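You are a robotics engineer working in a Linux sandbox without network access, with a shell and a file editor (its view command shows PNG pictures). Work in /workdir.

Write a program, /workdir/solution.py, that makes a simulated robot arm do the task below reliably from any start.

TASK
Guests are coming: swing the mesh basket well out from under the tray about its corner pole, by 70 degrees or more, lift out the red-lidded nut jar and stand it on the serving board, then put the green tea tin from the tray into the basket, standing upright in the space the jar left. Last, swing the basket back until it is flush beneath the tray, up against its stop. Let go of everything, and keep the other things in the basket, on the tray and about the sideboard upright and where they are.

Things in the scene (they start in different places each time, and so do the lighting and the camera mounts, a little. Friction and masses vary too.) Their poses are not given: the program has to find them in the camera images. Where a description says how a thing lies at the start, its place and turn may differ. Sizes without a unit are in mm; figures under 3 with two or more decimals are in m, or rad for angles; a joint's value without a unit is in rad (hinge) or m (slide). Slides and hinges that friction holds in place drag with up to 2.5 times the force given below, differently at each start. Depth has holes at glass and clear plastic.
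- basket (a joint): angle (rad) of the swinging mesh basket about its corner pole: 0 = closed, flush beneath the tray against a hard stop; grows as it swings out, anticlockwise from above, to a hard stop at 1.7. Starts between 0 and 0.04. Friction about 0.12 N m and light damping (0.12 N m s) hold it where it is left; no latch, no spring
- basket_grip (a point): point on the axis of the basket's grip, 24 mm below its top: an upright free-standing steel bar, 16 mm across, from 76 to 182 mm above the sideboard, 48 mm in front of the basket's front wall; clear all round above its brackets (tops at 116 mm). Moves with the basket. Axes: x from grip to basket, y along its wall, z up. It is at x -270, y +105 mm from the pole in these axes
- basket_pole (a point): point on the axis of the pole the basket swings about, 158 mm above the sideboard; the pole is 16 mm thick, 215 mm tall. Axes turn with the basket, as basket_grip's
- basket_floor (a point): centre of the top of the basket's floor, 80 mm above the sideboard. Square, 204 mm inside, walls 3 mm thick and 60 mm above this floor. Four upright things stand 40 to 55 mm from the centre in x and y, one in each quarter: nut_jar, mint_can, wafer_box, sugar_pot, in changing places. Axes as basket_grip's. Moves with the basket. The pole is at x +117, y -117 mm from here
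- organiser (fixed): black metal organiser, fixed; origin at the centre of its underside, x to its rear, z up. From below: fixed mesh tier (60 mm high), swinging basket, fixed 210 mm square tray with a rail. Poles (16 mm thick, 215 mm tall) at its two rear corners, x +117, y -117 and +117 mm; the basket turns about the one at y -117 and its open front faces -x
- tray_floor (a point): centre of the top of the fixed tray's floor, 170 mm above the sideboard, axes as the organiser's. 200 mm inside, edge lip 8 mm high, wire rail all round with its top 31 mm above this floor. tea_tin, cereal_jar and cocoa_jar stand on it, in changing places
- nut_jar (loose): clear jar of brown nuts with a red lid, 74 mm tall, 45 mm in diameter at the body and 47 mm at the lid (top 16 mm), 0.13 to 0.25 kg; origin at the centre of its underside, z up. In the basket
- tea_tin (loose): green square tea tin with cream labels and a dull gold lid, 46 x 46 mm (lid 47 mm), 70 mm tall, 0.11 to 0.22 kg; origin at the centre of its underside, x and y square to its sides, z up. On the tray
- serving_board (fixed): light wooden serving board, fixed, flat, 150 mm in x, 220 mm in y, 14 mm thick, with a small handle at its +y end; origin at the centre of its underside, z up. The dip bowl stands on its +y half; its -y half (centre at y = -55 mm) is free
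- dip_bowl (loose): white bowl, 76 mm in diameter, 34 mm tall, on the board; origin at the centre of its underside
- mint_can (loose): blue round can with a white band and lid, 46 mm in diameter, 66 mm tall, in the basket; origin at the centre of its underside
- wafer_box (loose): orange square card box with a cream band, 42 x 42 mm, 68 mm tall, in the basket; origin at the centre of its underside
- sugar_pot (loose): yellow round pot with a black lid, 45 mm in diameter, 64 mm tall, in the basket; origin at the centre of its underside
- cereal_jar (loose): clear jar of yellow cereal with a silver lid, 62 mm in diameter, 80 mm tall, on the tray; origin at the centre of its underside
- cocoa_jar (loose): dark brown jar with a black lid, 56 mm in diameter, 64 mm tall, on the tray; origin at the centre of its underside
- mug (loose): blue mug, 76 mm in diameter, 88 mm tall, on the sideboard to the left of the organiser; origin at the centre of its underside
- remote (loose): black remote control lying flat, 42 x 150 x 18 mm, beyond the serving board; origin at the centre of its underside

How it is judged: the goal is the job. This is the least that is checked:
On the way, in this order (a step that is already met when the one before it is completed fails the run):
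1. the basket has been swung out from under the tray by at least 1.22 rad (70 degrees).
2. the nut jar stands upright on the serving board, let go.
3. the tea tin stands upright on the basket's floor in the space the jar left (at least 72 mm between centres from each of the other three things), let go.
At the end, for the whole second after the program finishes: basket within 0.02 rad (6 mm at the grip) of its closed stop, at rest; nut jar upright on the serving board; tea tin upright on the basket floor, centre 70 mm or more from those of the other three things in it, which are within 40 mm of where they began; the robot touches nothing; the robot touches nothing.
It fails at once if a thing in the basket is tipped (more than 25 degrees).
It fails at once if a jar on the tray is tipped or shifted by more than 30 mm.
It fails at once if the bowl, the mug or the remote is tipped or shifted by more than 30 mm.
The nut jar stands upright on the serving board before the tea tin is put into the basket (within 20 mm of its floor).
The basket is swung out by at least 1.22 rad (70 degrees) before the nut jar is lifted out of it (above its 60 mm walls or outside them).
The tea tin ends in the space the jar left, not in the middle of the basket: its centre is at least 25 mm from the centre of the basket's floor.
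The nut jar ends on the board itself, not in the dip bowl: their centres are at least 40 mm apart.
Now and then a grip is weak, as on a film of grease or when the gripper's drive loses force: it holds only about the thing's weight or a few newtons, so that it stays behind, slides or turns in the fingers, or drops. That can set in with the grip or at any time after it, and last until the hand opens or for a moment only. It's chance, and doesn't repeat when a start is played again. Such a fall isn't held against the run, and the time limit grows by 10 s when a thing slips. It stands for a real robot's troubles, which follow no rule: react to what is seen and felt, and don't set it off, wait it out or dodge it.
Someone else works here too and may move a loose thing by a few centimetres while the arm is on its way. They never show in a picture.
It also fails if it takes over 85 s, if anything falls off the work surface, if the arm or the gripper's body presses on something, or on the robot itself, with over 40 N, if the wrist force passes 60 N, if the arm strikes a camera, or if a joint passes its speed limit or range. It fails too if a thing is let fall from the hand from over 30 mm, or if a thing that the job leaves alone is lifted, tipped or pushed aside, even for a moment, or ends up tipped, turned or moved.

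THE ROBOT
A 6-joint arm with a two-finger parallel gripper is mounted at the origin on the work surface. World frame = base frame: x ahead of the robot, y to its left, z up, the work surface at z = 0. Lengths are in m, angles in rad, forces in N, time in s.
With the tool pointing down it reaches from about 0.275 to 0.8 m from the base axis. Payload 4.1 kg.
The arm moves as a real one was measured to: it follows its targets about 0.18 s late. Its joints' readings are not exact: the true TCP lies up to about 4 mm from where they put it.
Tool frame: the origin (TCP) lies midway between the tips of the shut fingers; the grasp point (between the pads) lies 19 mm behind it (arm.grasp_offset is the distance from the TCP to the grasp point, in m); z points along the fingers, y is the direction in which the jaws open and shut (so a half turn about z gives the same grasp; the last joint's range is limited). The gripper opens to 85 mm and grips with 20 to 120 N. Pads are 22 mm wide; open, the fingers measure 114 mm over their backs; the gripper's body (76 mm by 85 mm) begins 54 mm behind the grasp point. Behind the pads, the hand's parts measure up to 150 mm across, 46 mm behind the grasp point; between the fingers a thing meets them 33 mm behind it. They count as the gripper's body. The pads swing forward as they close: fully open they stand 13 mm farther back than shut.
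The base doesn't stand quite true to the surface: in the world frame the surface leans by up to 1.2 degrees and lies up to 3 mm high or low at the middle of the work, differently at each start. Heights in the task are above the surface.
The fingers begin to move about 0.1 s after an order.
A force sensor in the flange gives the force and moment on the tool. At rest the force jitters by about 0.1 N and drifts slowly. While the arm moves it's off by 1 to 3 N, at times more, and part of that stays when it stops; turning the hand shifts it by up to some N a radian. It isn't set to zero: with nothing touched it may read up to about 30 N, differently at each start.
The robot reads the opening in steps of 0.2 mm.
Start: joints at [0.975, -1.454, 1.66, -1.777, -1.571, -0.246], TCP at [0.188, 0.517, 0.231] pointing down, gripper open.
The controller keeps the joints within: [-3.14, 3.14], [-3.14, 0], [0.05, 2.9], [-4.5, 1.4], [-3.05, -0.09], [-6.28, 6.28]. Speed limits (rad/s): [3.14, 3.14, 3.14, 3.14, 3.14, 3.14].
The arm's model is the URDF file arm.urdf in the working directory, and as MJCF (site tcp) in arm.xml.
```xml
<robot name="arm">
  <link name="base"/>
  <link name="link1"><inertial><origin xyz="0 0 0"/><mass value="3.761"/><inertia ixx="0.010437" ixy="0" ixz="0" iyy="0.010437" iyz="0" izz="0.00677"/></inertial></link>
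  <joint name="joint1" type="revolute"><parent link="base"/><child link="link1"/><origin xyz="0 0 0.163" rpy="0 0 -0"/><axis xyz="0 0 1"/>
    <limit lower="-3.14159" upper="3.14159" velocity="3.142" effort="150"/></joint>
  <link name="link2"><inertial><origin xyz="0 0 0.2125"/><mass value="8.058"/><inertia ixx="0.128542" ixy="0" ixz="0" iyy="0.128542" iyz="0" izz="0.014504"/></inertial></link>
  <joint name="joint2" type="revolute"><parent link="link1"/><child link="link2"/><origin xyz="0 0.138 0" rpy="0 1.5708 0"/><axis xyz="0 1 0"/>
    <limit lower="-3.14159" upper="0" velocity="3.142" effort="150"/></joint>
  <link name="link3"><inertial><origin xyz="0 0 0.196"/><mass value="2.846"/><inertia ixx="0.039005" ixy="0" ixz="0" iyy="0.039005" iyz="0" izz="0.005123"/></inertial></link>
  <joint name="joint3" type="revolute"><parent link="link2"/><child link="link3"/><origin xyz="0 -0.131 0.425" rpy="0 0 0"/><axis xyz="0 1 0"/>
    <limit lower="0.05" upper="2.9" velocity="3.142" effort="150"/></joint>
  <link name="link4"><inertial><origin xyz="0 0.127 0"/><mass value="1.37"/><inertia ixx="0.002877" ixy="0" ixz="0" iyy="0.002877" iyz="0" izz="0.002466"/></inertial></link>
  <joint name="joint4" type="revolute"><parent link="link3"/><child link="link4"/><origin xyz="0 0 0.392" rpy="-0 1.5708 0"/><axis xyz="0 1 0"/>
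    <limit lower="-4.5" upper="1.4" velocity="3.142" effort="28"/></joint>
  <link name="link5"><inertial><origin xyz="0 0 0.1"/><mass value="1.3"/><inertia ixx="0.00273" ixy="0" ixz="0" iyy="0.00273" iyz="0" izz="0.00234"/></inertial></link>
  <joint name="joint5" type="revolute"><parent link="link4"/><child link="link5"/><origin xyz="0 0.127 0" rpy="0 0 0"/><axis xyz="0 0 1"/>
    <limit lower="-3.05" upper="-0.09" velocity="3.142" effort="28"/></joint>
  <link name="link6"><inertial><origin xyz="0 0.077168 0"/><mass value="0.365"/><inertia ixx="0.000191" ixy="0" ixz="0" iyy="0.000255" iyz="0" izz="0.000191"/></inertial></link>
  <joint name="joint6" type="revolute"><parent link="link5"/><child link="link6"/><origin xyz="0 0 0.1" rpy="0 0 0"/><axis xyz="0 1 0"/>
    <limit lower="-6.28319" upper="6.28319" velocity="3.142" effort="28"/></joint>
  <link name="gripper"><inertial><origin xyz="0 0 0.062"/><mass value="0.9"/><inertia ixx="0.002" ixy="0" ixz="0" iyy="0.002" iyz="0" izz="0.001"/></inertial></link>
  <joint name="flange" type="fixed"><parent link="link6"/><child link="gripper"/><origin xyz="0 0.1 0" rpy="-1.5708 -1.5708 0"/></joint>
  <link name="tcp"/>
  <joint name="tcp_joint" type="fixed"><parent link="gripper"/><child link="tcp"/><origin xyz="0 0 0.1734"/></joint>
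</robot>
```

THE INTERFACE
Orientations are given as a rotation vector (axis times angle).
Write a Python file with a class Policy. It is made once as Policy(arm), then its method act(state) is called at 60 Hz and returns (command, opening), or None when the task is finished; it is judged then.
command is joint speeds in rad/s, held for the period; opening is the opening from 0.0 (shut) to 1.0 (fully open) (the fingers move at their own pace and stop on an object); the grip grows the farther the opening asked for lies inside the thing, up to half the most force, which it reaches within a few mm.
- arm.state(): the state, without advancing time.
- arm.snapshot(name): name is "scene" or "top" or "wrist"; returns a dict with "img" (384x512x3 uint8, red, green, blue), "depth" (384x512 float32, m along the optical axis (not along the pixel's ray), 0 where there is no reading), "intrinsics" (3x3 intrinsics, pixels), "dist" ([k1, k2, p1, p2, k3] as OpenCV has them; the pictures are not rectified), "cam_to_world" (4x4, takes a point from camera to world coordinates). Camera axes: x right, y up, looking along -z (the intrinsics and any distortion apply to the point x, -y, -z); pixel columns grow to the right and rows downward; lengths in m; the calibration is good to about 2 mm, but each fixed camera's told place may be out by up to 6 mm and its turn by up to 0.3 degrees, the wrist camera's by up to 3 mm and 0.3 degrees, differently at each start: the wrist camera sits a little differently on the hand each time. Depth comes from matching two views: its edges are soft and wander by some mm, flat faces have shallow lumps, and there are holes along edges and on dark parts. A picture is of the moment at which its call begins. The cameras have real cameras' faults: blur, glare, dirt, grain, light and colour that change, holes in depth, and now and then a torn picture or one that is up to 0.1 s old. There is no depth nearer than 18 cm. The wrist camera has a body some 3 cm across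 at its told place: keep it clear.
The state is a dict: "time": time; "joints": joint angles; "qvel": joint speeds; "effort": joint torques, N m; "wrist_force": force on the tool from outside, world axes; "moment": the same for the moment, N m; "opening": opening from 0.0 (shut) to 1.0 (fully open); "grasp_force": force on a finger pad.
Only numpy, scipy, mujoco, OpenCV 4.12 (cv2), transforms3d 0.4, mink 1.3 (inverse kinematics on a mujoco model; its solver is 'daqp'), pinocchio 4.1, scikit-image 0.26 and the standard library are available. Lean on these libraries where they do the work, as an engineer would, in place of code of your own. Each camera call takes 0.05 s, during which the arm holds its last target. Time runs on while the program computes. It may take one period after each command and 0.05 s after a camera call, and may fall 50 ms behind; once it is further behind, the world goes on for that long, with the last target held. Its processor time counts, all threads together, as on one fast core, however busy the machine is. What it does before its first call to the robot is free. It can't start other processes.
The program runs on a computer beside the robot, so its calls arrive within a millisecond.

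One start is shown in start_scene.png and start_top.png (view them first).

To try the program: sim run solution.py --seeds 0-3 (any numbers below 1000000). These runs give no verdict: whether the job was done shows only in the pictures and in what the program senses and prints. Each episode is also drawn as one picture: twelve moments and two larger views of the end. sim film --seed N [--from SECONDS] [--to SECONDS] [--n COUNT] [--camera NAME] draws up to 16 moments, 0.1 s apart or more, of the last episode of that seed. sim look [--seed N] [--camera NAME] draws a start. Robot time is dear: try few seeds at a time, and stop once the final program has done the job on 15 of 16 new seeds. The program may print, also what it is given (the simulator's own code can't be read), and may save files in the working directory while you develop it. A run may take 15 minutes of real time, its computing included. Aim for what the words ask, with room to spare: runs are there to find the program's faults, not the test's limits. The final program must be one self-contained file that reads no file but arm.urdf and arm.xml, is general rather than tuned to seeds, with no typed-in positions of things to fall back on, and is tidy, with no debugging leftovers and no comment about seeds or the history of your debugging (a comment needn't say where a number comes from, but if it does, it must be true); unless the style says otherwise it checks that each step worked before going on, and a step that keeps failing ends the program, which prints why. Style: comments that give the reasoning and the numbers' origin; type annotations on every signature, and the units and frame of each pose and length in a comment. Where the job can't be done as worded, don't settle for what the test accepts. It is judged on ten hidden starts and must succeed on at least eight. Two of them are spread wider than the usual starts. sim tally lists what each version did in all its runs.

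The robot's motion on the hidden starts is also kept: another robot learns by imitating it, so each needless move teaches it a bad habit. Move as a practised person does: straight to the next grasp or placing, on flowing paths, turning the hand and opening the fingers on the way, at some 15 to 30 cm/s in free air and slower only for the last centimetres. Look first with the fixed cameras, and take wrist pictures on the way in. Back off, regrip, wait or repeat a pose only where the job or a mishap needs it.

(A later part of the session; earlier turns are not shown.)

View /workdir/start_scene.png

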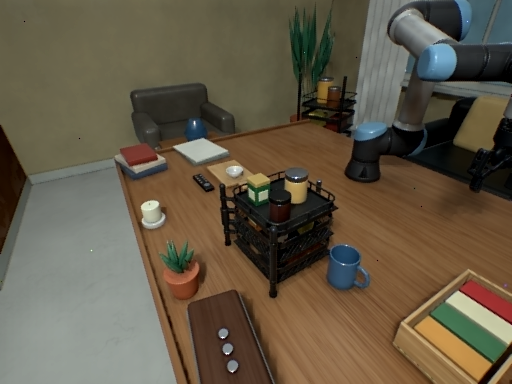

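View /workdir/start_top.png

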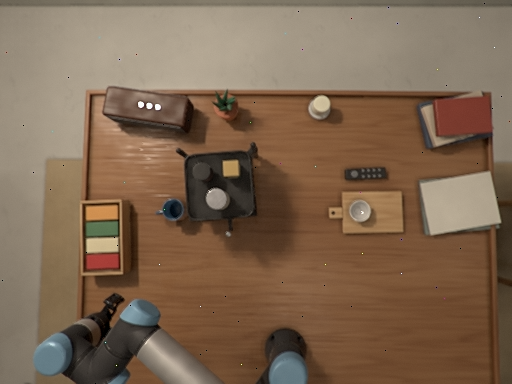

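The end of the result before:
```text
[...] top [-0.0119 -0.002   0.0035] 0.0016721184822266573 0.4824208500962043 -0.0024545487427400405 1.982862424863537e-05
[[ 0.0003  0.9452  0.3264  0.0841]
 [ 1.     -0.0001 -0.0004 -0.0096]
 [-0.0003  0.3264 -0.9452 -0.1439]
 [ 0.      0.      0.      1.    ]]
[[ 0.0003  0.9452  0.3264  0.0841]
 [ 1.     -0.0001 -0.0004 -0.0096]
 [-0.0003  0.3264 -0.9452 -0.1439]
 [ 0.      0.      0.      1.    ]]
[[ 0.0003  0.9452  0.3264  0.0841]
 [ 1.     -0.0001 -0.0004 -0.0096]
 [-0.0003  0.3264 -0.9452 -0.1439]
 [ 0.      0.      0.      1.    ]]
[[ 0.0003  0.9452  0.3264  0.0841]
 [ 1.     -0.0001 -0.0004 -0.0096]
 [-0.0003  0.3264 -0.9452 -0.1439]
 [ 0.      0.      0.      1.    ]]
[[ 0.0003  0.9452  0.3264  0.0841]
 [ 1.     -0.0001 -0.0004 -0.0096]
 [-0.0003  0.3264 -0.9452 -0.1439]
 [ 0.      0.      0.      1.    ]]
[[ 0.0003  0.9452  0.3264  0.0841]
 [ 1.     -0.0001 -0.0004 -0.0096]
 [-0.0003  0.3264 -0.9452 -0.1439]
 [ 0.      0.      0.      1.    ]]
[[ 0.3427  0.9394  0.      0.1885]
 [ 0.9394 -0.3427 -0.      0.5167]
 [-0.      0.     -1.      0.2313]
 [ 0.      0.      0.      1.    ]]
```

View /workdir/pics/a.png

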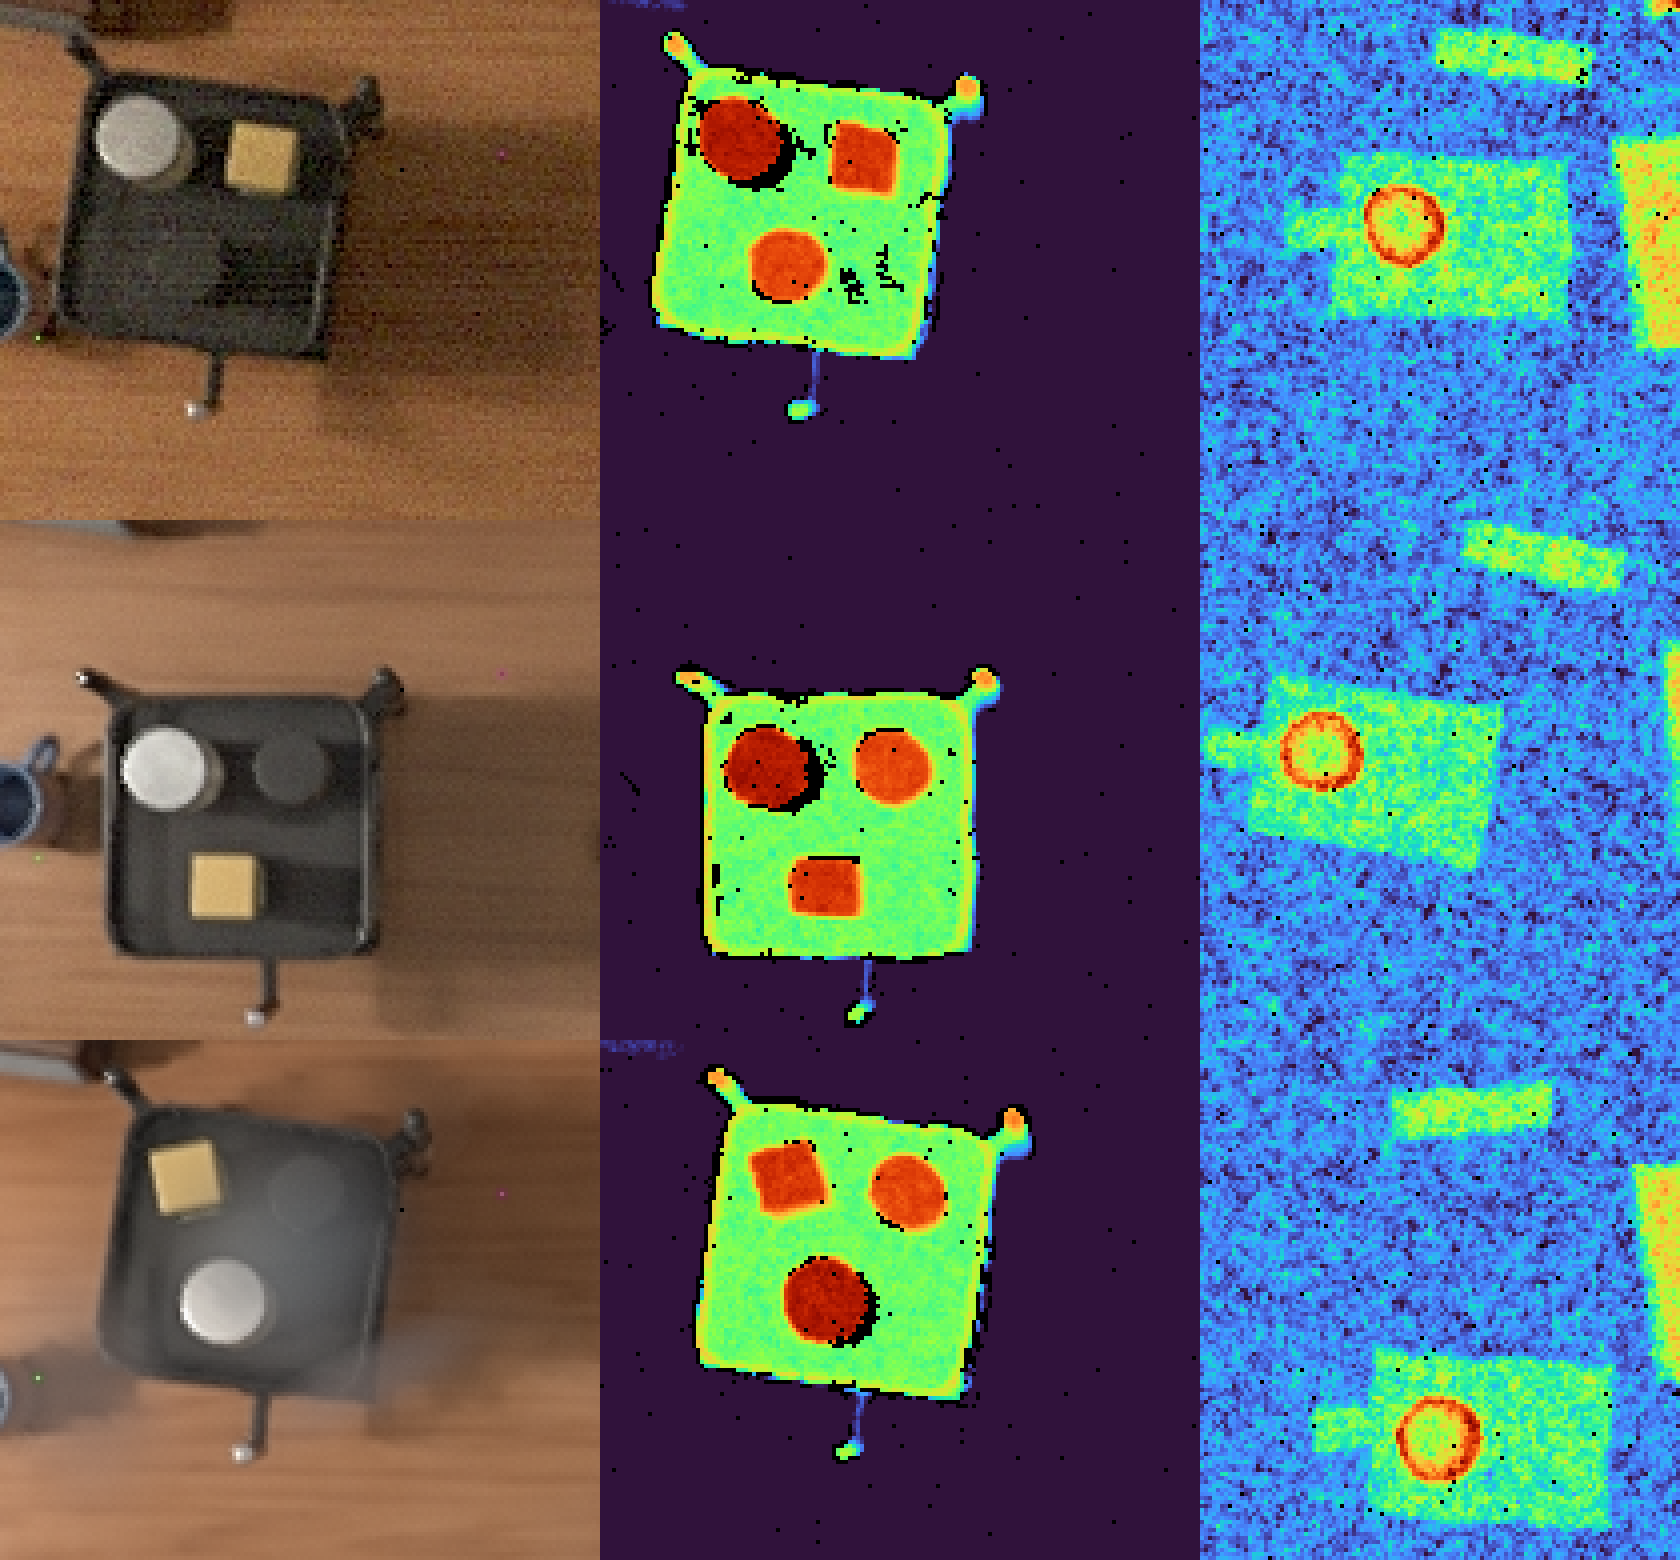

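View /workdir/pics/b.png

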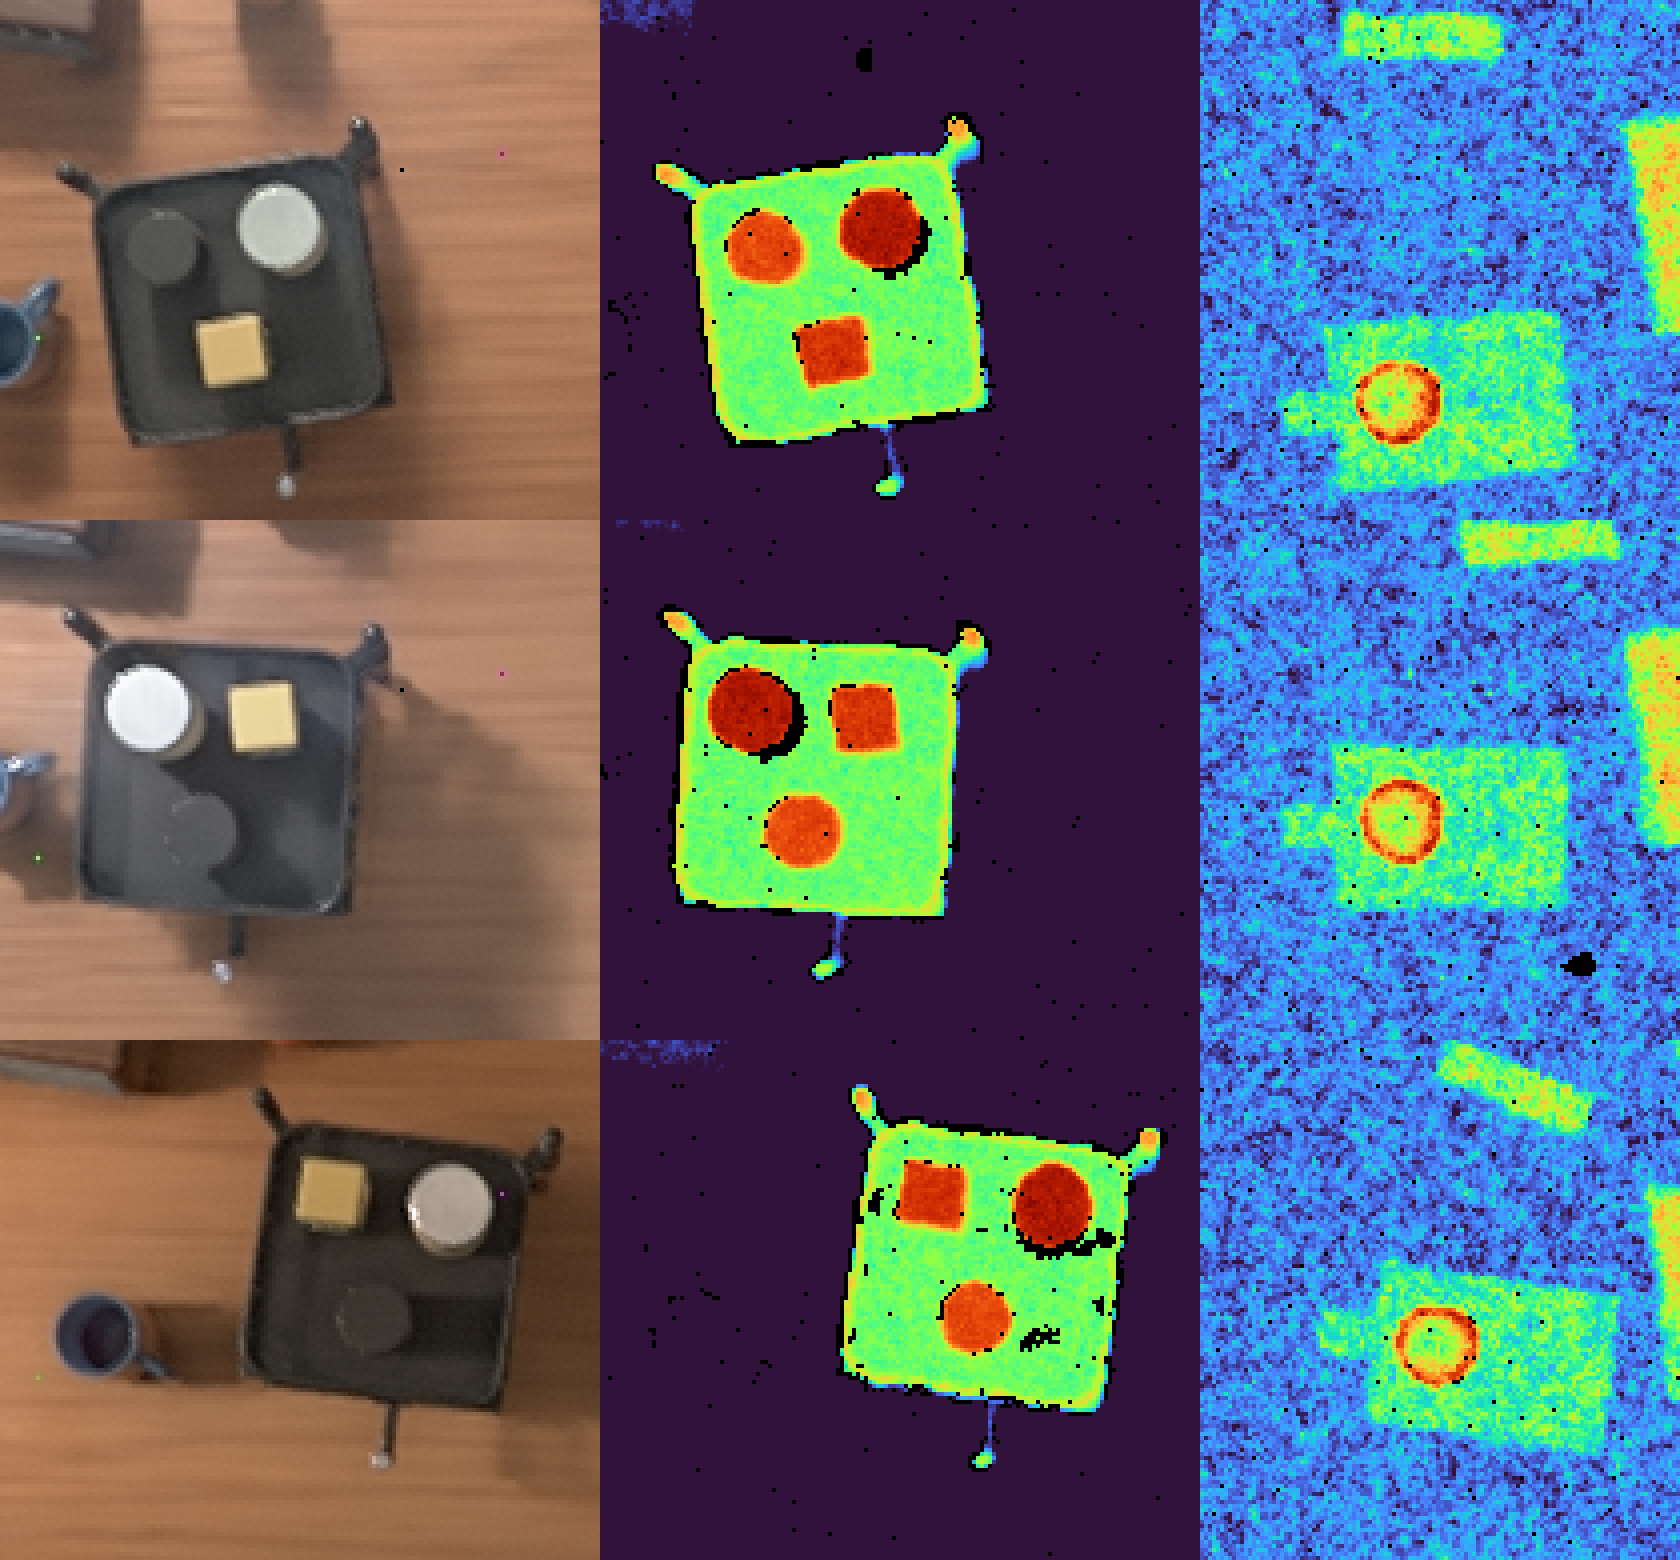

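```bash
cd /workdir; cat > dev/dyn.py <<'E'
import numpy as np, pickle, time, os
class Policy:
    def __init__(s, arm):
        s.arm=arm; s.g=s.run(); s.log=[]
    def run(s):
        z=np.zeros(6); v=np.array([-.4,0,0,0,0,.8])
        for i in range(5): yield z,1.
        for i in range(45): yield v,1.
        s.arm.snapshot('wrist')
        for i in range(30): yield v,1.
        yield v*2.5,1.
        s.arm.snapshot('wrist')
        yield v*2.5,1.
        for i in range(30): yield v,1.
        for i in range(40): yield z,0.
        for i in range(40): yield z,0.
        for i in range(60): yield z,0.6
        yield np.array([0,-.6,0,0,0,0]),.6
        for i in range(40): yield z,0.6
    def act(s,state):
        c=next(s.g,None)
        if c is None:
            pickle.dump(s.log,open('/workdir/data/dyn.pkl','wb'));return None
        s.log.append((state,c)); return c
E
sim run dev/dyn.py --seeds 0; python - <<'E'
import pickle,numpy as np
L=pickle.load(open('/workdir/data/dyn.pkl','rb'))
q=L[0][0]['joints'].copy()
for i,(s,c) in enumerate(L):
    if i<25 or 48<i<68 or 80<i<100 or (i>112 and i%3==0) or i>250 and i<275: print(i,'%.3f'%s['time'],'cmd %.2f v %.3f lag %.4f | j6 v %.3f | j2 %.4f'%(c[0][0],s['qvel'][0],q[0]-s['joints'][0],s['qvel'][5],q[1]-s['joints'][1]),'op %.3f gf %.1f'%(s['opening'],s['grasp_force']),np.round(s['wrist_force'],1))
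    q+=c[0]/60
E
```

```text
seed 0: ran (6.28 s)
  peaks (forces smoothed over 0.04 s; joint_speed as a share of its limit): {'wrist_N': 1.36, 'joint_speed': 0.27}
seed 0 drawn, picture: /workdir/pics/film_7_0.png
1 run
0 0.000 cmd 0.00 v 0.000 lag 0.0000 | j6 v -0.000 | j2 0.0000 op 1.001 gf 0.0 [  6.   11.1 -18.6]
1 0.017 cmd 0.00 v -0.000 lag 0.0000 | j6 v -0.001 | j2 0.0000 op 1.001 gf 0.0 [  6.1  11.2 -18.6]
2 0.033 cmd 0.00 v -0.000 lag 0.0000 | j6 v -0.001 | j2 0.0000 op 1.001 gf 0.0 [  6.3  11.2 -18.7]
3 0.050 cmd 0.00 v -0.000 lag 0.0000 | j6 v -0.000 | j2 0.0000 op 1.001 gf 0.0 [  5.9  11.1 -18.6]
4 0.067 cmd 0.00 v 0.001 lag 0.0000 | j6 v -0.000 | j2 0.0000 op 1.001 gf 0.0 [  6.   11.3 -18.7]
5 0.083 cmd -0.40 v 0.000 lag 0.0000 | j6 v 0.001 | j2 0.0000 op 1.001 gf 0.0 [  5.8  10.8 -18.5]
6 0.100 cmd -0.40 v -0.000 lag -0.0067 | j6 v 0.001 | j2 0.0000 op 1.001 gf 0.0 [  5.9  10.9 -18.5]
7 0.117 cmd -0.40 v -0.001 lag -0.0133 | j6 v 0.001 | j2 0.0000 op 1.001 gf 0.0 [  6.2  11.1 -18.6]
8 0.133 cmd -0.40 v -0.007 lag -0.0199 | j6 v 0.020 | j2 0.0000 op 1.001 gf 0.0 [  5.3  11.1 -18.5]
9 0.150 cmd -0.40 v -0.031 lag -0.0262 | j6 v 0.075 | j2 0.0000 op 1.001 gf 0.0 [  4.6  11.9 -18.4]
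10 0.167 cmd -0.40 v -0.064 lag -0.0321 | j6 v 0.143 | j2 0.0000 op 1.001 gf 0.0 [  4.4  11.8 -17.9]
11 0.183 cmd -0.40 v -0.101 lag -0.0374 | j6 v 0.217 | j2 0.0001 op 1.001 gf 0.0 [  4.   12.6 -17.9]
12 0.200 cmd -0.40 v -0.138 lag -0.0421 | j6 v 0.288 | j2 0.0001 op 1.001 gf 0.0 [  3.2  12.2 -19.4]
13 0.217 cmd -0.40 v -0.173 lag -0.0461 | j6 v 0.354 | j2 0.0001 op 1.001 gf 0.0 [  4.   12.1 -18.9]
14 0.233 cmd -0.40 v -0.206 lag -0.0496 | j6 v 0.414 | j2 0.0001 op 1.001 gf 0.0 [  3.6  11.7 -19.4]
15 0.250 cmd -0.40 v -0.234 lag -0.0527 | j6 v 0.468 | j2 0.0001 op 1.001 gf 0.0 [  5.   11.7 -18.9]
16 0.267 cmd -0.40 v -0.260 lag -0.0552 | j6 v 0.515 | j2 0.0001 op 1.001 gf 0.0 [  5.1  11.  -18.7]
17 0.283 cmd -0.40 v -0.281 lag -0.0574 | j6 v 0.556 | j2 0.0001 op 1.001 gf 0.0 [  5.3  10.4 -19. ]
18 0.300 cmd -0.40 v -0.301 lag -0.0592 | j6 v 0.592 | j2 0.0001 op 1.001 gf 0.0 [  4.5  11.3 -18.1]
19 0.317 cmd -0.40 v -0.316 lag -0.0607 | j6 v 0.623 | j2 0.0001 op 1.001 gf 0.0 [  5.3  11.7 -17.9]
20 0.333 cmd -0.40 v -0.331 lag -0.0620 | j6 v 0.649 | j2 0.0001 op 1.001 gf 0.0 [  5.   11.7 -18.7]
21 0.350 cmd -0.40 v -0.343 lag -0.0630 | j6 v 0.672 | j2 0.0001 op 1.001 gf 0.0 [  6.   12.9 -17.7]
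22 0.367 cmd -0.40 v -0.351 lag -0.0639 | j6 v 0.691 | j2 0.0000 op 1.001 gf 0.0 [  5.4  12.2 -18.2]
23 0.383 cmd -0.40 v -0.360 lag -0.0647 | j6 v 0.707 | j2 0.0000 op 1.001 gf 0.0 [  5.5  11.4 -18. ]
24 0.400 cmd -0.40 v -0.367 lag -0.0653 | j6 v 0.721 | j2 0.0000 op 1.001 gf 0.0 [  5.8  11.1 -18.2]
49 0.817 cmd -0.40 v -0.400 lag -0.0682 | j6 v 0.793 | j2 -0.0000 op 1.001 gf 0.0 [  7.6   9.8 -18.2]
50 0.833 cmd -0.40 v -0.399 lag -0.0682 | j6 v 0.793 | j2 -0.0000 op 1.001 gf 0.0 [  7.6   9.3 -18. ]
51 0.900 cmd -0.40 v -0.368 lag -0.0486 | j6 v 0.719 | j2 -0.0000 op 1.001 gf 0.0 [  9.8   8.3 -18.9]
52 0.917 cmd -0.40 v -0.335 lag -0.0494 | j6 v 0.649 | j2 -0.0001 op 1.001 gf 0.0 [ 10.3   7.9 -19.6]
53 0.933 cmd -0.40 v -0.306 lag -0.0507 | j6 v 0.598 | j2 -0.0001 op 1.001 gf 0.0 [  9.7   8.2 -19.9]
54 0.950 cmd -0.40 v -0.294 lag -0.0524 | j6 v 0.581 | j2 -0.0001 op 1.001 gf 0.0 [  9.    8.1 -19.1]
55 0.967 cmd -0.40 v -0.291 lag -0.0542 | j6 v 0.584 | j2 -0.0001 op 1.001 gf 0.0 [  8.5   8.5 -19.5]
56 0.983 cmd -0.40 v -0.295 lag -0.0560 | j6 v 0.597 | j2 -0.0001 op 1.001 gf 0.0 [  8.9   8.8 -19.4]
57 1.000 cmd -0.40 v -0.303 lag -0.0576 | j6 v 0.614 | j2 -0.0000 op 1.001 gf 0.0 [  8.9   9.2 -19.4]
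58 1.017 cmd -0.40 v -0.314 lag -0.0592 | j6 v 0.633 | j2 -0.0000 op 1.001 gf 0.0 [  9.5   9.  -19. ]
59 1.033 cmd -0.40 v -0.323 lag -0.0605 | j6 v 0.651 | j2 -0.0000 op 1.001 gf 0.0 [  9.1   9.5 -18.1]
60 1.050 cmd -0.40 v -0.333 lag -0.0617 | j6 v 0.669 | j2 0.0000 op 1.001 gf 0.0 [  9.2   8.8 -19. ]
61 1.067 cmd -0.40 v -0.343 lag -0.0627 | j6 v 0.686 | j2 0.0000 op 1.001 gf 0.0 [  9.1   9.4 -18.6]
62 1.083 cmd -0.40 v -0.351 lag -0.0636 | j6 v 0.700 | j2 0.0000 op 1.001 gf 0.0 [  9.    9.3 -18.6]
63 1.100 cmd -0.40 v -0.359 lag -0.0644 | j6 v 0.714 | j2 0.0000 op 1.001 gf 0.0 [  9.4   8.6 -19.1]
64 1.117 cmd -0.40 v -0.365 lag -0.0650 | j6 v 0.726 | j2 0.0000 op 1.001 gf 0.0 [  8.7   9.  -19. ]
65 1.133 cmd -0.40 v -0.371 lag -0.0655 | j6 v 0.736 | j2 0.0000 op 1.001 gf 0.0 [  9.9   9.  -19.2]
66 1.150 cmd -0.40 v -0.376 lag -0.0660 | j6 v 0.746 | j2 0.0000 op 1.001 gf 0.0 [ 10.1   8.1 -18.9]
67 1.167 cmd -0.40 v -0.379 lag -0.0664 | j6 v 0.753 | j2 0.0000 op 1.001 gf 0.0 [  9.7   8.3 -19.3]
81 1.400 cmd -1.00 v -0.399 lag -0.0781 | j6 v 0.790 | j2 -0.0000 op 1.001 gf 0.0 [ 10.1   8.  -19.2]
82 1.467 cmd -0.40 v -0.416 lag -0.0674 | j6 v 0.819 | j2 0.0000 op 1.001 gf 0.0 [ 10.6   5.7 -18.8]
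83 1.483 cmd -0.40 v -0.390 lag -0.0673 | j6 v 0.757 | j2 -0.0000 op 1.001 gf 0.0 [ 11.    5.1 -18.6]
84 1.500 cmd -0.40 v -0.374 lag -0.0676 | j6 v 0.738 | j2 -0.0000 op 1.001 gf 0.0 [ 10.3   6.9 -19. ]
85 1.517 cmd -0.40 v -0.382 lag -0.0680 | j6 v 0.760 | j2 -0.0000 op 1.001 gf 0.0 [  9.9   6.8 -18.7]
86 1.533 cmd -0.40 v -0.388 lag -0.0682 | j6 v 0.777 | j2 -0.0000 op 1.001 gf 0.0 [  8.8   6.4 -19.2]
87 1.550 cmd -0.40 v -0.395 lag -0.0684 | j6 v 0.787 | j2 -0.0000 op 1.001 gf 0.0 [ 10.    6.3 -18.8]
88 1.567 cmd -0.40 v -0.397 lag -0.0684 | j6 v 0.791 | j2 -0.0000 op 1.001 gf 0.0 [  9.2   5.7 -18.9]
89 1.583 cmd -0.40 v -0.399 lag -0.0685 | j6 v 0.792 | j2 -0.0000 op 1.001 gf 0.0 [ 10.5   6.2 -18.5]
90 1.600 cmd -0.40 v -0.400 lag -0.0685 | j6 v 0.795 | j2 -0.0000 op 1.001 gf 0.0 [ 10.2   6.4 -19.1]
91 1.617 cmd -0.40 v -0.401 lag -0.0685 | j6 v 0.796 | j2 -0.0000 op 1.001 gf 0.0 [ 10.    5.4 -18.1]
92 1.633 cmd -0.40 v -0.401 lag -0.0685 | j6 v 0.797 | j2 -0.0000 op 1.001 gf 0.0 [ 10.2   4.7 -17.9]
93 1.650 cmd -0.40 v -0.402 lag -0.0684 | j6 v 0.796 | j2 -0.0000 op 1.001 gf 0.0 [ 10.5   6.1 -18.7]
94 1.667 cmd -0.40 v -0.402 lag -0.0684 | j6 v 0.795 | j2 -0.0000 op 1.001 gf 0.0 [ 10.2   4.8 -18.8]
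95 1.683 cmd -0.40 v -0.401 lag -0.0684 | j6 v 0.796 | j2 -0.0000 op 1.001 gf 0.0 [  9.5   4.7 -18.9]
96 1.700 cmd -0.40 v -0.402 lag -0.0684 | j6 v 0.796 | j2 -0.0000 op 1.001 gf 0.0 [  9.7   4.4 -18.9]
97 1.717 cmd -0.40 v -0.401 lag -0.0683 | j6 v 0.796 | j2 -0.0000 op 1.001 gf 0.0 [ 10.6   5.7 -19.2]
98 1.733 cmd -0.40 v -0.401 lag -0.0683 | j6 v 0.796 | j2 -0.0000 op 1.001 gf 0.0 [ 10.7   4.9 -19. ]
99 1.750 cmd -0.40 v -0.401 lag -0.0683 | j6 v 0.795 | j2 -0.0000 op 1.001 gf 0.0 [  9.7   5.1 -19.6]
114 2.000 cmd 0.00 v -0.400 lag -0.0549 | j6 v 0.793 | j2 -0.0000 op 1.001 gf 0.0 [  8.7   2.8 -18.9]
117 2.050 cmd 0.00 v -0.335 lag -0.0361 | j6 v 0.649 | j2 -0.0001 op 1.001 gf 0.0 [ 10.6   1.1 -18.8]
120 2.100 cmd 0.00 v -0.227 lag -0.0221 | j6 v 0.440 | j2 -0.0001 op 0.961 gf 0.0 [  9.1   1.1 -18.7]
123 2.150 cmd 0.00 v -0.139 lag -0.0130 | j6 v 0.278 | j2 -0.0001 op 0.884 gf 0.0 [  8.7   2.1 -19.2]
126 2.200 cmd 0.00 v -0.083 lag -0.0075 | j6 v 0.170 | j2 -0.0001 op 0.803 gf 0.0 [  8.    2.  -18.7]
129 2.250 cmd 0.00 v -0.048 lag -0.0043 | j6 v 0.102 | j2 -0.0001 op 0.720 gf 0.0 [  8.2   2.  -18.6]
132 2.300 cmd 0.00 v -0.028 lag -0.0024 | j6 v 0.061 | j2 -0.0000 op 0.634 gf 0.0 [  7.9   2.7 -18.7]
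135 2.350 cmd 0.00 v -0.016 lag -0.0014 | j6 v 0.035 | j2 -0.0000 op 0.545 gf 0.0 [  8.6   1.8 -19.1]
138 2.400 cmd 0.00 v -0.009 lag -0.0008 | j6 v 0.021 | j2 -0.0000 op 0.453 gf 0.0 [  8.2   2.4 -19.4]
141 2.450 cmd 0.00 v -0.006 lag -0.0004 | j6 v 0.013 | j2 -0.0000 op 0.361 gf 0.0 [  8.1   2.4 -19.2]
144 2.500 cmd 0.00 v -0.002 lag -0.0003 | j6 v 0.007 | j2 -0.0000 op 0.267 gf 0.0 [  8.2   2.1 -19. ]
147 2.550 cmd 0.00 v -0.002 lag -0.0001 | j6 v 0.004 | j2 0.0000 op 0.175 gf 0.0 [  8.4   2.  -19.4]
150 2.600 cmd 0.00 v -0.001 lag -0.0001 | j6 v 0.002 | j2 0.0000 op 0.083 gf 0.0 [  8.4   2.2 -19.1]
153 2.650 cmd 0.00 v -0.001 lag -0.0000 | j6 v 0.001 | j2 0.0000 op 0.009 gf 0.0 [  8.8   2.1 -19.3]
156 2.700 cmd 0.00 v -0.000 lag -0.0000 | j6 v 0.001 | j2 0.0000 op 0.000 gf 0.0 [  8.6   2.3 -19.3]
159 2.750 cmd 0.00 v -0.000 lag -0.0000 | j6 v 0.001 | j2 0.0000 op 0.000 gf 0.0 [  8.2   2.1 -19.2]
162 2.800 cmd 0.00 v 0.000 lag -0.0000 | j6 v 0.000 | j2 0.0000 op 0.000 gf 0.0 [  8.7   2.1 -19.1]
165 2.850 cmd 0.00 v 0.001 lag -0.0000 | j6 v 0.002 | j2 0.0000 op 0.000 gf 0.0 [  8.3   2.  -19.3]
168 2.900 cmd 0.00 v 0.000 lag -0.0000 | j6 v -0.000 | j2 0.0000 op 0.000 gf 0.0 [  8.8   2.  -19.2]
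171 2.950 cmd 0.00 v 0.001 lag -0.0000 | j6 v -0.000 | j2 0.0000 op 0.000 gf 0.0 [  8.4   2.1 -19.3]
174 3.000 cmd 0.00 v 0.000 lag -0.0000 | j6 v 0.000 | j2 0.0000 op 0.000 gf 0.0 [  8.6   1.7 -19.2]
177 3.050 cmd 0.00 v 0.000 lag -0.0000 | j6 v -0.000 | j2 0.0000 op 0.000 gf 0.0 [  8.6   2.  -19.3]
180 3.100 cmd 0.00 v 0.000 lag -0.0000 | j6 v 0.000 | j2 0.0000 op 0.000 gf 0.0 [  8.6   2.2 -19.2]
183 3.150 cmd 0.00 v -0.001 lag -0.0000 | j6 v 0.000 | j2 0.0000 op 0.000 gf 0.0 [  8.7   2.  -19.6]
186 3.200 cmd 0.00 v 0.001 lag -0.0000 | j6 v 0.000 | j2 0.0000 op 0.000 gf 0.0 [  8.5   1.9 -19.1]
189 3.250 cmd 0.00 v 0.000 lag 0.0000 | j6 v -0.001 | j2 0.0000 op 0.000 gf 0.0 [  8.7   2.  -19.1]
192 3.300 cmd 0.00 v 0.000 lag -0.0000 | j6 v 0.000 | j2 0.0000 op 0.000 gf 0.0 [  8.6   2.1 -19.3]
195 3.350 cmd 0.00 v -0.001 lag -0.0000 | j6 v -0.000 | j2 0.0000 op 0.000 gf 0.0 [  8.6   2.1 -18.8]
198 3.400 cmd 0.00 v -0.001 lag -0.0000 | j6 v 0.001 | j2 0.0000 op 0.000 gf 0.0 [  8.6   2.1 -19.2]
201 3.450 cmd 0.00 v -0.000 lag 0.0000 | j6 v -0.000 | j2 0.0000 op 0.069 gf 0.0 [  8.6   2.1 -19.3]
204 3.500 cmd 0.00 v 0.000 lag -0.0000 | j6 v -0.000 | j2 0.0000 op 0.155 gf 0.0 [  8.6   2.2 -19.1]
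207 3.550 cmd 0.00 v -0.001 lag -0.0000 | j6 v 0.000 | j2 0.0000 op 0.244 gf 0.0 [  8.7   1.9 -19. ]
210 3.600 cmd 0.00 v 0.000 lag 0.0000 | j6 v 0.000 | j2 0.0000 op 0.330 gf 0.0 [  8.3   2.1 -19.1]
213 3.650 cmd 0.00 v 0.000 lag -0.0000 | j6 v 0.000 | j2 0.0000 op 0.419 gf 0.0 [  8.5   2.2 -19. ]
216 3.700 cmd 0.00 v 0.001 lag 0.0000 | j6 v -0.000 | j2 0.0000 op 0.505 gf 0.0 [  8.5   2.2 -19.1]
219 3.750 cmd 0.00 v -0.001 lag -0.0000 | j6 v -0.001 | j2 0.0000 op 0.588 gf 0.0 [  8.7   2.1 -19.3]
222 3.800 cmd 0.00 v -0.000 lag -0.0000 | j6 v 0.000 | j2 0.0000 op 0.600 gf 0.0 [  8.5   2.1 -19.3]
225 3.850 cmd 0.00 v 0.000 lag 0.0000 | j6 v 0.000 | j2 0.0000 op 0.600 gf 0.0 [  8.4   2.1 -19.1]
228 3.900 cmd 0.00 v 0.000 lag -0.0000 | j6 v 0.001 | j2 0.0000 op 0.600 gf 0.0 [  8.6   1.8 -19.3]
231 3.950 cmd 0.00 v 0.001 lag -0.0000 | j6 v -0.001 | j2 0.0000 op 0.600 gf 0.0 [  8.6   2.1 -19.2]
234 4.000 cmd 0.00 v 0.001 lag -0.0000 | j6 v 0.000 | j2 0.0000 op 0.600 gf 0.0 [  8.3   2.2 -19.3]
237 4.050 cmd 0.00 v -0.000 lag 0.0000 | j6 v 0.000 | j2 0.0000 op 0.600 gf 0.0 [  8.5   1.9 -19.4]
240 4.100 cmd 0.00 v -0.001 lag 0.0000 | j6 v -0.001 | j2 0.0000 op 0.600 gf 0.0 [  8.4   1.9 -19.1]
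243 4.150 cmd 0.00 v -0.000 lag -0.0000 | j6 v 0.000 | j2 0.0000 op 0.600 gf 0.0 [  8.2   2.4 -19. ]
246 4.200 cmd 0.00 v -0.001 lag 0.0000 | j6 v 0.000 | j2 0.0000 op 0.600 gf 0.0 [  8.5   2.2 -19. ]
249 4.250 cmd 0.00 v -0.000 lag -0.0000 | j6 v 0.000 | j2 0.0000 op 0.600 gf 0.0 [  8.6   2.2 -19.1]
251 4.283 cmd 0.00 v 0.000 lag -0.0000 | j6 v -0.001 | j2 0.0000 op 0.600 gf 0.0 [  8.6   2.  -19.4]
252 4.300 cmd 0.00 v 0.000 lag 0.0000 | j6 v -0.000 | j2 0.0000 op 0.600 gf 0.0 [  8.5   2.1 -19. ]
253 4.317 cmd 0.00 v 0.000 lag -0.0000 | j6 v -0.001 | j2 -0.0100 op 0.600 gf 0.0 [  8.6   2.3 -19.2]
254 4.333 cmd 0.00 v -0.000 lag -0.0000 | j6 v 0.001 | j2 -0.0100 op 0.600 gf 0.0 [  8.5   2.  -19.1]
255 4.350 cmd 0.00 v -0.001 lag 0.0000 | j6 v -0.000 | j2 -0.0099 op 0.600 gf 0.0 [  8.9   2.  -19.6]
256 4.367 cmd 0.00 v -0.001 lag 0.0000 | j6 v 0.000 | j2 -0.0095 op 0.600 gf 0.0 [  8.7   2.1 -20.4]
257 4.383 cmd 0.00 v -0.000 lag 0.0000 | j6 v -0.000 | j2 -0.0089 op 0.600 gf 0.0 [  8.2   2.  -19.8]
258 4.400 cmd 0.00 v 0.000 lag 0.0000 | j6 v -0.000 | j2 -0.0080 op 0.600 gf 0.0 [  8.    2.2 -19.3]
259 4.417 cmd 0.00 v 0.000 lag 0.0000 | j6 v -0.000 | j2 -0.0071 op 0.600 gf 0.0 [  8.3   2.6 -19.1]
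260 4.433 cmd 0.00 v 0.000 lag 0.0000 | j6 v -0.001 | j2 -0.0062 op 0.600 gf 0.0 [  8.4   2.6 -18.8]
261 4.450 cmd 0.00 v -0.000 lag 0.0000 | j6 v -0.000 | j2 -0.0053 op 0.600 gf 0.0 [  8.8   2.1 -19. ]
262 4.467 cmd 0.00 v 0.001 lag 0.0000 | j6 v 0.000 | j2 -0.0045 op 0.600 gf 0.0 [  8.6   2.1 -18.8]
263 4.483 cmd 0.00 v 0.001 lag -0.0000 | j6 v -0.001 | j2 -0.0038 op 0.600 gf 0.0 [  8.4   2.4 -18.4]
264 4.500 cmd 0.00 v 0.001 lag -0.0000 | j6 v -0.001 | j2 -0.0032 op 0.600 gf 0.0 [  8.7   1.8 -18.4]
265 4.517 cmd 0.00 v 0.000 lag -0.0000 | j6 v -0.000 | j2 -0.0027 op 0.600 gf 0.0 [  8.3   1.8 -18.6]
266 4.533 cmd 0.00 v 0.000 lag -0.0000 | j6 v 0.001 | j2 -0.0022 op 0.600 gf 0.0 [  8.4   2.  -18.7]
267 4.550 cmd 0.00 v 0.000 lag -0.0000 | j6 v 0.000 | j2 -0.0019 op 0.600 gf 0.0 [  8.7   2.2 -18.5]
268 4.567 cmd 0.00 v -0.001 lag -0.0000 | j6 v -0.000 | j2 -0.0016 op 0.600 gf 0.0 [  8.7   1.9 -18.7]
269 4.583 cmd 0.00 v 0.000 lag -0.0000 | j6 v 0.000 | j2 -0.0013 op 0.600 gf 0.0 [  8.7   2.  -18.7]
270 4.600 cmd 0.00 v -0.000 lag -0.0000 | j6 v -0.001 | j2 -0.0011 op 0.600 gf 0.0 [  8.6   2.1 -18.7]
271 4.617 cmd 0.00 v -0.001 lag -0.0000 | j6 v 0.000 | j2 -0.0009 op 0.600 gf 0.0 [  8.    1.7 -18.9]
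272 4.633 cmd 0.00 v -0.001 lag -0.0000 | j6 v 0.001 | j2 -0.0007 op 0.600 gf 0.0 [  8.3   2.2 -18.7]
273 4.650 cmd 0.00 v -0.000 lag -0.0000 | j6 v -0.000 | j2 -0.0006 op 0.600 gf 0.0 [  8.4   2.1 -18.9]
274 4.667 cmd 0.00 v 0.000 lag -0.0000 | j6 v -0.001 | j2 -0.0005 op 0.600 gf 0.0 [  8.1   1.7 -19.2]
276 4.700 cmd 0.00 v 0.001 lag -0.0000 | j6 v -0.000 | j2 -0.0003 op 0.600 gf 0.0 [  8.1   2.2 -18.7]
279 4.750 cmd 0.00 v 0.001 lag -0.0000 | j6 v -0.000 | j2 -0.0002 op 0.600 gf 0.0 [  8.3   1.7 -18.5]
282 4.800 cmd 0.00 v -0.000 lag -0.0000 | j6 v -0.001 | j2 -0.0001 op 0.600 gf 0.0 [  8.4   2.1 -19.1]
285 4.850 cmd 0.00 v 0.001 lag -0.0000 | j6 v 0.000 | j2 -0.0001 op 0.600 gf 0.0 [  8.3   1.7 -19. ]
288 4.900 cmd 0.00 v 0.000 lag -0.0000 | j6 v 0.000 | j2 -0.0000 op 0.600 gf 0.0 [  8.3   2.1 -19. ]
291 4.950 cmd 0.00 v 0.000 lag -0.0000 | j6 v -0.001 | j2 -0.0000 op 0.600 gf 0.0 [  8.4   2.2 -19. ]
```

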